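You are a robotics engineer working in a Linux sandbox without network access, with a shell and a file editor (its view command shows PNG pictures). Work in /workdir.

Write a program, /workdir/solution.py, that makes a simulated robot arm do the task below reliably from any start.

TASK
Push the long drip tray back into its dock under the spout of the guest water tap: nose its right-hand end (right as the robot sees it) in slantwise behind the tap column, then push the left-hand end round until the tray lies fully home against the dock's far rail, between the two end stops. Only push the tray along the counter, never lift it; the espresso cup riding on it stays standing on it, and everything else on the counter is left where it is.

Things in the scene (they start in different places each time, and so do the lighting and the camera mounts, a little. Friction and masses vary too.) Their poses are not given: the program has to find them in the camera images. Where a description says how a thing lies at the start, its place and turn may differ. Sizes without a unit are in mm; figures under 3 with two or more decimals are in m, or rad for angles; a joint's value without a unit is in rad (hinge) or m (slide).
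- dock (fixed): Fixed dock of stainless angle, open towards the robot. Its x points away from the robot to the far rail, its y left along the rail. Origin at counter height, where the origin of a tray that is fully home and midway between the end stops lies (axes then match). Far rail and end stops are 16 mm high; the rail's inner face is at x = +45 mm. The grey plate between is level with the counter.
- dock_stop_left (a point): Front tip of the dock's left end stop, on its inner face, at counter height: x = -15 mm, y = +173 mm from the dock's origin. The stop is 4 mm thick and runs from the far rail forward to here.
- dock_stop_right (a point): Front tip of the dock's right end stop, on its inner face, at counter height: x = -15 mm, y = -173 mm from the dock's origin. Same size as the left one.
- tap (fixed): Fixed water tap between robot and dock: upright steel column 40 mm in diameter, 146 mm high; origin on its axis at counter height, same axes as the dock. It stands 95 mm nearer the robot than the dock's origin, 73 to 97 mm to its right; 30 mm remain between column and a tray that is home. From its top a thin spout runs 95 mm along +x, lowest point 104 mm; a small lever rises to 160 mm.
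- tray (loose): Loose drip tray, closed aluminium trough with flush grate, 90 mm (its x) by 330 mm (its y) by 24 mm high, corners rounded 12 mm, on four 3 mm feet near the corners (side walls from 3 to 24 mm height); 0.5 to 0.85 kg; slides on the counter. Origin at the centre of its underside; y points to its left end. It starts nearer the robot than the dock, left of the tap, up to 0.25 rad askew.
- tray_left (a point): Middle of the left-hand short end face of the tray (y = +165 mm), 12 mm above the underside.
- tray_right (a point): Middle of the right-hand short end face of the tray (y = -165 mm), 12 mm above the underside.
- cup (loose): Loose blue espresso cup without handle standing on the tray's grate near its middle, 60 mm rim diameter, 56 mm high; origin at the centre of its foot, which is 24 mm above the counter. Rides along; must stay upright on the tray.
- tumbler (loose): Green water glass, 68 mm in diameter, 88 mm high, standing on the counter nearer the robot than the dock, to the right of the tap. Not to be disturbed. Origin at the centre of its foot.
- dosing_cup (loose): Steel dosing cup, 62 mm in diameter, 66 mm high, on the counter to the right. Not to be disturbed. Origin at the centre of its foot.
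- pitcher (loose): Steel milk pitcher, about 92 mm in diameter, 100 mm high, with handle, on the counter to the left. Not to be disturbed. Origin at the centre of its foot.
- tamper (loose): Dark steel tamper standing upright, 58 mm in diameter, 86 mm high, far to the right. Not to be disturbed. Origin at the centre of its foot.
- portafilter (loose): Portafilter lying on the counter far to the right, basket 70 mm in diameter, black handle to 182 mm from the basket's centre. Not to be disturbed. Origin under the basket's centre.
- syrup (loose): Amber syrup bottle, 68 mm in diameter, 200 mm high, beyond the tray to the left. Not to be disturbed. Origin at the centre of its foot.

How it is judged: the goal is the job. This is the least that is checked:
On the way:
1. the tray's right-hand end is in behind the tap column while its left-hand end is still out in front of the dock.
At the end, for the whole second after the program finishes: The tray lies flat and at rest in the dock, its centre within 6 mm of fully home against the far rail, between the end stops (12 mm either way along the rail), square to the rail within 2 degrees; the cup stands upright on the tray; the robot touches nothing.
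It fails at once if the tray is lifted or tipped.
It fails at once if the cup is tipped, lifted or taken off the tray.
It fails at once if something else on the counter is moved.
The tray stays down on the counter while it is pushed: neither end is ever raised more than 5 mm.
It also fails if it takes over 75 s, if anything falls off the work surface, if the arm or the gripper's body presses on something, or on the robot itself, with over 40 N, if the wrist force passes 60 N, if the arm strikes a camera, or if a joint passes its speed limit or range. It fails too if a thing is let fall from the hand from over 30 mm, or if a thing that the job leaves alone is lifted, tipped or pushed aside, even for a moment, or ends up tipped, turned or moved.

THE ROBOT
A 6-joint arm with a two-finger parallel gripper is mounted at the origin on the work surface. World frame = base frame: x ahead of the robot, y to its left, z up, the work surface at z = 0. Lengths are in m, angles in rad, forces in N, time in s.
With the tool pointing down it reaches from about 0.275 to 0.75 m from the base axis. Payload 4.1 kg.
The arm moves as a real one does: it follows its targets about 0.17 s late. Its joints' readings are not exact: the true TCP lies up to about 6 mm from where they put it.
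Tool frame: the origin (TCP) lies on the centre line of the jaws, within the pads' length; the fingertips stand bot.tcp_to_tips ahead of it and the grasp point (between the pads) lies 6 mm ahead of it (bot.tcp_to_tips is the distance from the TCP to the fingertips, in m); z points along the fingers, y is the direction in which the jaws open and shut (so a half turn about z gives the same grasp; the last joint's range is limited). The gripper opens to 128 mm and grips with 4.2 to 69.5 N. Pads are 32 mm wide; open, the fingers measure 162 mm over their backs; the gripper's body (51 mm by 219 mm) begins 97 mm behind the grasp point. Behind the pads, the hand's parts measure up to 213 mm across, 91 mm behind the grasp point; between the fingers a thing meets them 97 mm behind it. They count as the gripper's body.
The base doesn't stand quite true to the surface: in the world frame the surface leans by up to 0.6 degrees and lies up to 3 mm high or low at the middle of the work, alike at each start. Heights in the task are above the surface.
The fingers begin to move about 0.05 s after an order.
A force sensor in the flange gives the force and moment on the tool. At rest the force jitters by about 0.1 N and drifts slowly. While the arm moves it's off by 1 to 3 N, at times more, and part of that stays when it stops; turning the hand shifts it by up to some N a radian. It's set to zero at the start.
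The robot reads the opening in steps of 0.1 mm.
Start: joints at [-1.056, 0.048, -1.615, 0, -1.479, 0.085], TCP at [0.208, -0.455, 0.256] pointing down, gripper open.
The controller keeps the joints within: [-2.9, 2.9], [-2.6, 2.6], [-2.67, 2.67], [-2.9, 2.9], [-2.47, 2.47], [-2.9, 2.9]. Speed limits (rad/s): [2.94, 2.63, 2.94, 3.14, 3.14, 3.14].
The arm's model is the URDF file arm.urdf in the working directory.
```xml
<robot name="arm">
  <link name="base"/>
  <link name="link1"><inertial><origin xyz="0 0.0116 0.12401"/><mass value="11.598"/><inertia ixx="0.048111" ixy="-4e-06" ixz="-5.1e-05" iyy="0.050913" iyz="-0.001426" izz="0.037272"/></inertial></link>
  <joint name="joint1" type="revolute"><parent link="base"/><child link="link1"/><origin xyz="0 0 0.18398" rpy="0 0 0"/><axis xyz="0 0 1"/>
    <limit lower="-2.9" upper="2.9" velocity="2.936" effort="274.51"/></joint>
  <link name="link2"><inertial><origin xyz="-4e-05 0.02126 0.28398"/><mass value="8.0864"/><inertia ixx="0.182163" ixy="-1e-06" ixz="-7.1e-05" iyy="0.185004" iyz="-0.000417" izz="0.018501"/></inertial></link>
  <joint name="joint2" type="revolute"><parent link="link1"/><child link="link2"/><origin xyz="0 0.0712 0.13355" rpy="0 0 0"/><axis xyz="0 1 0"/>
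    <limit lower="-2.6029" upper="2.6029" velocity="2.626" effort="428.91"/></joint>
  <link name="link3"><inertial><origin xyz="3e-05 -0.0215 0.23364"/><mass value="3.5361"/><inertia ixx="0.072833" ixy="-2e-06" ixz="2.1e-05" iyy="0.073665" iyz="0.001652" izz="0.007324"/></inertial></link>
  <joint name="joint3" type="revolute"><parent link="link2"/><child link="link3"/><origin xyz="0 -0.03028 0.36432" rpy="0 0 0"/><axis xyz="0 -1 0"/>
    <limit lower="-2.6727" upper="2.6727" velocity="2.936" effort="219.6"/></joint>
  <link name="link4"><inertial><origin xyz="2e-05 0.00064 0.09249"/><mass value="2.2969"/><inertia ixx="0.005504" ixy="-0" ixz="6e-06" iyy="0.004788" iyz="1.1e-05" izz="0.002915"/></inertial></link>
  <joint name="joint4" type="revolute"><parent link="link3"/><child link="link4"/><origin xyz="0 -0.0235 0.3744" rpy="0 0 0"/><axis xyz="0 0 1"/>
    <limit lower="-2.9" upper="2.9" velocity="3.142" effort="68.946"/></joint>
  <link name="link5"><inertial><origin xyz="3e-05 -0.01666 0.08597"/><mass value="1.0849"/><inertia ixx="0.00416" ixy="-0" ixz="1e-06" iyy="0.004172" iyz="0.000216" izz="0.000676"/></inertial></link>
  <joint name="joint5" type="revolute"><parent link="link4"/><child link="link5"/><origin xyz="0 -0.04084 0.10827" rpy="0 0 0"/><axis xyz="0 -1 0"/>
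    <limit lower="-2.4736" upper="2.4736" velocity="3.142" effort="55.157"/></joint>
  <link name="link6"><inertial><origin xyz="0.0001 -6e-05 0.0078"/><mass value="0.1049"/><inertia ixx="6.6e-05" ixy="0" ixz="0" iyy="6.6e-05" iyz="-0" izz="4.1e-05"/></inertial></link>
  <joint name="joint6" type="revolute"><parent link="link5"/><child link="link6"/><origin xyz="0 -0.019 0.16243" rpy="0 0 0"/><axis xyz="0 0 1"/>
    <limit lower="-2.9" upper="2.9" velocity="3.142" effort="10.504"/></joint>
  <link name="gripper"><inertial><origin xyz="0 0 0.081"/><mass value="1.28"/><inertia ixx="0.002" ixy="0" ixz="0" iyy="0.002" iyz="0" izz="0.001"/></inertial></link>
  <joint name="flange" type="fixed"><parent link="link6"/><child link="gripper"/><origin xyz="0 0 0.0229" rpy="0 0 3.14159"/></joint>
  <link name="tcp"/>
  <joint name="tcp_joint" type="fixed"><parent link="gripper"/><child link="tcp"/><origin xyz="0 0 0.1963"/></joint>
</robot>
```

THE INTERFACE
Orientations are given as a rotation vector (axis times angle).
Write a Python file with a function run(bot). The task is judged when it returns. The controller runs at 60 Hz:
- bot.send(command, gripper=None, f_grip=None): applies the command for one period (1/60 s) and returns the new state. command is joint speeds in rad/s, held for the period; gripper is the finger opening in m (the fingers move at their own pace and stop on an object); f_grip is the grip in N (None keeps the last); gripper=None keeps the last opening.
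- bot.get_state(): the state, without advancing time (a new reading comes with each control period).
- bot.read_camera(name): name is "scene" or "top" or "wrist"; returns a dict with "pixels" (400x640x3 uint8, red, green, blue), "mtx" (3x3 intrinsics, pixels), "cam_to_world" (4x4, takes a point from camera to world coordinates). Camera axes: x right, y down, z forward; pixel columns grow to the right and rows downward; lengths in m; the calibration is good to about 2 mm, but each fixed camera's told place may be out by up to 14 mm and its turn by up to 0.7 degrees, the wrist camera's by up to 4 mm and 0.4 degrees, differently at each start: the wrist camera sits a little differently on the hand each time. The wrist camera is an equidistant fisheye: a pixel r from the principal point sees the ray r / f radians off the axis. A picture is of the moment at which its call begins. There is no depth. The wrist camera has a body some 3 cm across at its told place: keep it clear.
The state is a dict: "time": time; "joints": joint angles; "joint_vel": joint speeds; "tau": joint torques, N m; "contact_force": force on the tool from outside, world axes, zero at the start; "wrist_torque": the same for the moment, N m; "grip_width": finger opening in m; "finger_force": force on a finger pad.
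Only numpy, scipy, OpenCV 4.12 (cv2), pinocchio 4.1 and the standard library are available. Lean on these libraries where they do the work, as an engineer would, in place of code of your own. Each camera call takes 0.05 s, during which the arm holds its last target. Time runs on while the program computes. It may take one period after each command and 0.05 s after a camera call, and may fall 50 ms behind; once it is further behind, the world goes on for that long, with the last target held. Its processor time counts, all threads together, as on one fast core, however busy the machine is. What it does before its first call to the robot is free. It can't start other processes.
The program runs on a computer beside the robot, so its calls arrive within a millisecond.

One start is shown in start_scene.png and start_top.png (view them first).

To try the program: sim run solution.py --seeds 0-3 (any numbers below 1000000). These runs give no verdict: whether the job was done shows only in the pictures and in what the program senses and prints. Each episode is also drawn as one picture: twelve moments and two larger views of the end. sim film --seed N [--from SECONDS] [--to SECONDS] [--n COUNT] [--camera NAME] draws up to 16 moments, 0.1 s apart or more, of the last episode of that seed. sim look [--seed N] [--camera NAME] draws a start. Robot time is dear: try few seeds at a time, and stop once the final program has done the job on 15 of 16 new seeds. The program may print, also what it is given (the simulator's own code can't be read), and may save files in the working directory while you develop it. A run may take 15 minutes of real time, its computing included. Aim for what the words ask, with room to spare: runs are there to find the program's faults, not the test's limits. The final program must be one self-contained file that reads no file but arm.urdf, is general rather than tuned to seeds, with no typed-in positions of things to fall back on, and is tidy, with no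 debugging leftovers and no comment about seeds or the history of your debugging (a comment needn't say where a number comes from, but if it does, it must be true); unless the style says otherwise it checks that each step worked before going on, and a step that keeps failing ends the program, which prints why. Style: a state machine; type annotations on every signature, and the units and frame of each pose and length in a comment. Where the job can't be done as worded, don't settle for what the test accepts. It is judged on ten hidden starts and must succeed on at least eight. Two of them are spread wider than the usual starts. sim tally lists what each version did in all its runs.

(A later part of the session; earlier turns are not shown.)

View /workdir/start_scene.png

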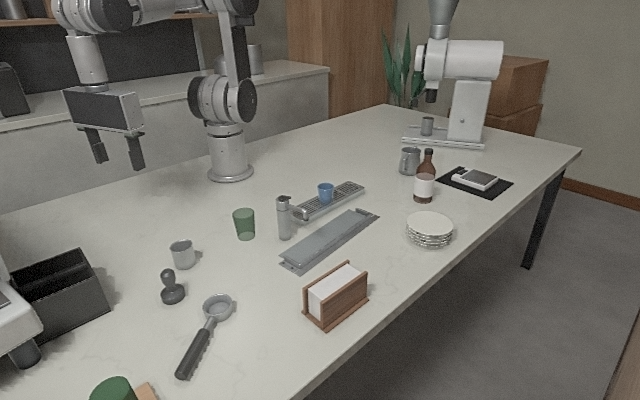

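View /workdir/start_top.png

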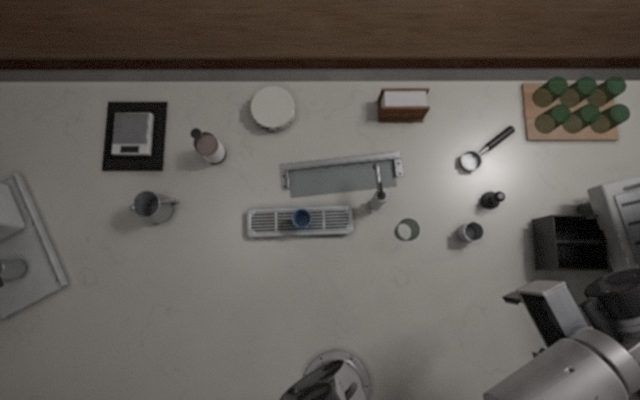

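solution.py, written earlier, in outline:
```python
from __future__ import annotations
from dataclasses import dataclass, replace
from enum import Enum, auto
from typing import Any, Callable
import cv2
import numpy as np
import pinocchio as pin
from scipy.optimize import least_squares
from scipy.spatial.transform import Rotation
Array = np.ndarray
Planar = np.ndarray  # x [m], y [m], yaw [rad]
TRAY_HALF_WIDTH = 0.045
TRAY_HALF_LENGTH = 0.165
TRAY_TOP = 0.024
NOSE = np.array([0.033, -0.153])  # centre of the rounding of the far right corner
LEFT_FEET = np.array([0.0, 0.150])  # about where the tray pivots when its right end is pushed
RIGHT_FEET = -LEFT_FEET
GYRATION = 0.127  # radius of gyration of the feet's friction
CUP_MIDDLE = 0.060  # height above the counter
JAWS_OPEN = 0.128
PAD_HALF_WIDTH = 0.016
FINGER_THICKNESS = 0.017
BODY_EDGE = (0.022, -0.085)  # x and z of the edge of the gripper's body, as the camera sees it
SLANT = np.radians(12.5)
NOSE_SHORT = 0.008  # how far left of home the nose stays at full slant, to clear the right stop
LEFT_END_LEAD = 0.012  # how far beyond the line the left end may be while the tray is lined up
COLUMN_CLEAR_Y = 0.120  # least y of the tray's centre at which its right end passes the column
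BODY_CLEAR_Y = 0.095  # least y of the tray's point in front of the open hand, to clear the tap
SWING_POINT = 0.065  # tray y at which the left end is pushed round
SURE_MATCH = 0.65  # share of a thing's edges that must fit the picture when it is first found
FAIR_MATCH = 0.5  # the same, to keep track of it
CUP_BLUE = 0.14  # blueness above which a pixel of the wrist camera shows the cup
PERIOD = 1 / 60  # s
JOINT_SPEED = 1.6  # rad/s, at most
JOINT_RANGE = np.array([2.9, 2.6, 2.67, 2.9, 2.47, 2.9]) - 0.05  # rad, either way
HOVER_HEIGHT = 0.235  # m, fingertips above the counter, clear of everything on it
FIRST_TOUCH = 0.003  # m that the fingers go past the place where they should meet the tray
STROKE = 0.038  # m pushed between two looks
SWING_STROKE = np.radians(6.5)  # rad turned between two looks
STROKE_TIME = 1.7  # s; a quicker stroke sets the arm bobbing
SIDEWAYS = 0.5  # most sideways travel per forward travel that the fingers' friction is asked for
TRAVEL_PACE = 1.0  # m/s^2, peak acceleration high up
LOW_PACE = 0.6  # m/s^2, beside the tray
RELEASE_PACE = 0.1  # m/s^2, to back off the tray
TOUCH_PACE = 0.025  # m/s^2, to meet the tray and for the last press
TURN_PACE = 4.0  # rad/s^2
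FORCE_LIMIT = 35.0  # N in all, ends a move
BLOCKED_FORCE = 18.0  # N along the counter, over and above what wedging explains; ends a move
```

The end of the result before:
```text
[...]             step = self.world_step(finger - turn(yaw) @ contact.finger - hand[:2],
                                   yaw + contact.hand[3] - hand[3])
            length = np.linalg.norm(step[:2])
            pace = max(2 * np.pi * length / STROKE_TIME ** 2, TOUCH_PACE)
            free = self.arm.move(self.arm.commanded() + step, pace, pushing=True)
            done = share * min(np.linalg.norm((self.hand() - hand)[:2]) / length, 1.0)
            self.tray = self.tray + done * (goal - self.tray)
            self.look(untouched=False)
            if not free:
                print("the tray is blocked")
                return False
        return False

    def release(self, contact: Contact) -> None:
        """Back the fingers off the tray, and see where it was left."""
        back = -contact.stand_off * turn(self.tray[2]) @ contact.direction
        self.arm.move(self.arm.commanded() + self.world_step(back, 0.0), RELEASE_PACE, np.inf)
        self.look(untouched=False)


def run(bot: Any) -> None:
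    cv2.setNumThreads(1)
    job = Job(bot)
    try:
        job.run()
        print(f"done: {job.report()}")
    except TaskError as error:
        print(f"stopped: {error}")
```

```bash
cd /workdir; python3 - <<'E'
import sys,pickle;sys.path[:0]=['.']
from solution import *
np.set_printoptions(precision=3,suppress=True)
c=pickle.load(open('dev/p0.pkl','rb'))['top'];ims=[]
for i,f in enumerate(open('dev/looks.txt')):
    c['pixels']=cv2.imread(f.strip())[...,::-1].copy();p=locate_cup(c);b=blueness(c['pixels'],3.)
    w=b[110:300,100:540].copy();m=w.max();v,u=np.unravel_index(w.argmax(),w.shape);med=np.median(w);cv2.circle(w,(int(u),int(v)),22,-1,-1)
    print(100+i,p,'%.3f second %.3f median %.3f'%(m,w.max(),med))
E
```

View /workdir/pics/part_0_131.png

```text
100 None 0.064 second 0.005 median -0.033
101 [0.45  0.065] 0.173 second 0.011 median -0.039
102 [0.444 0.08 ] 0.099 second 0.004 median -0.027
103 [0.449 0.138] 0.162 second -0.005 median -0.033
104 [0.538 0.128] 0.186 second 0.019 median -0.017
105 [0.564 0.255] 0.219 second 0.016 median -0.028
106 [0.527 0.039] 0.204 second 0.034 median -0.005
107 [0.5   0.032] 0.173 second 0.034 median -0.035
108 [0.528 0.02 ] 0.203 second 0.027 median -0.012
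109 [0.459 0.241] 0.204 second 0.041 median -0.018
110 [0.483 0.136] 0.193 second 0.036 median -0.031
111 [ 0.452 -0.014] 0.180 second 0.012 median -0.040
112 [0.62  0.105] 0.201 second 0.005 median -0.018
113 [0.518 0.035] 0.103 second 0.017 median -0.020
114 [ 0.523 -0.038] 0.205 second 0.013 median -0.020
115 [0.568 0.203] 0.180 second 0.017 median -0.017
116 [0.514 0.103] 0.106 second 0.006 median -0.022
117 [0.497 0.005] 0.187 second 0.012 median -0.015
118 [0.536 0.1  ] 0.189 second 0.016 median -0.025
119 [0.466 0.053] 0.181 second 0.027 median -0.009
120 [0.557 0.113] 0.183 second 0.010 median -0.019
121 None 0.065 second 0.009 median -0.036
122 None 0.064 second 0.022 median -0.028
123 [0.466 0.016] 0.182 second 0.012 median -0.027
124 [0.523 0.124] 0.189 second 0.013 median -0.024
125 [0.559 0.011] 0.092 second 0.007 median -0.027
126 [0.51  0.002] 0.188 second 0.009 median -0.015
127 [0.481 0.075] 0.095 second 0.019 median -0.030
128 [0.456 0.259] 0.193 second 0.015 median -0.034
129 [0.512 0.21 ] 0.226 second 0.045 median -0.015
130 [ 0.498 -0.026] 0.199 second 0.018 median -0.025
131 [0.504 0.139] 0.204 second 0.021 median -0.042
132 [0.549 0.076] 0.167 second 0.028 median -0.023
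133 [ 0.476 -0.041] 0.107 second 0.012 median -0.017
134 [0.423 0.092] 0.187 second 0.014 median -0.013
135 [0.551 0.131] 0.109 second 0.027 median -0.027
136 None 0.062 second 0.007 median -0.020
137 [0.535 0.155] 0.191 second 0.007 median -0.012
138 None 0.062 second 0.008 median -0.024
139 [0.46  0.035] 0.101 second 0.011 median -0.019
140 [0.481 0.227] 0.189 second 0.021 median -0.013
141 [0.46  0.056] 0.208 second 0.014 median -0.027
142 [0.47  0.001] 0.104 second 0.013 median -0.035
143 [ 0.494 -0.002] 0.086 second 0.008 median -0.031
144 [ 0.541 -0.023] 0.080 second -0.002 median -0.031
145 [0.544 0.174] 0.213 second 0.018 median -0.031
146 None 0.070 second 0.016 median -0.032
147 [0.474 0.123] 0.194 second 0.029 median -0.020
```

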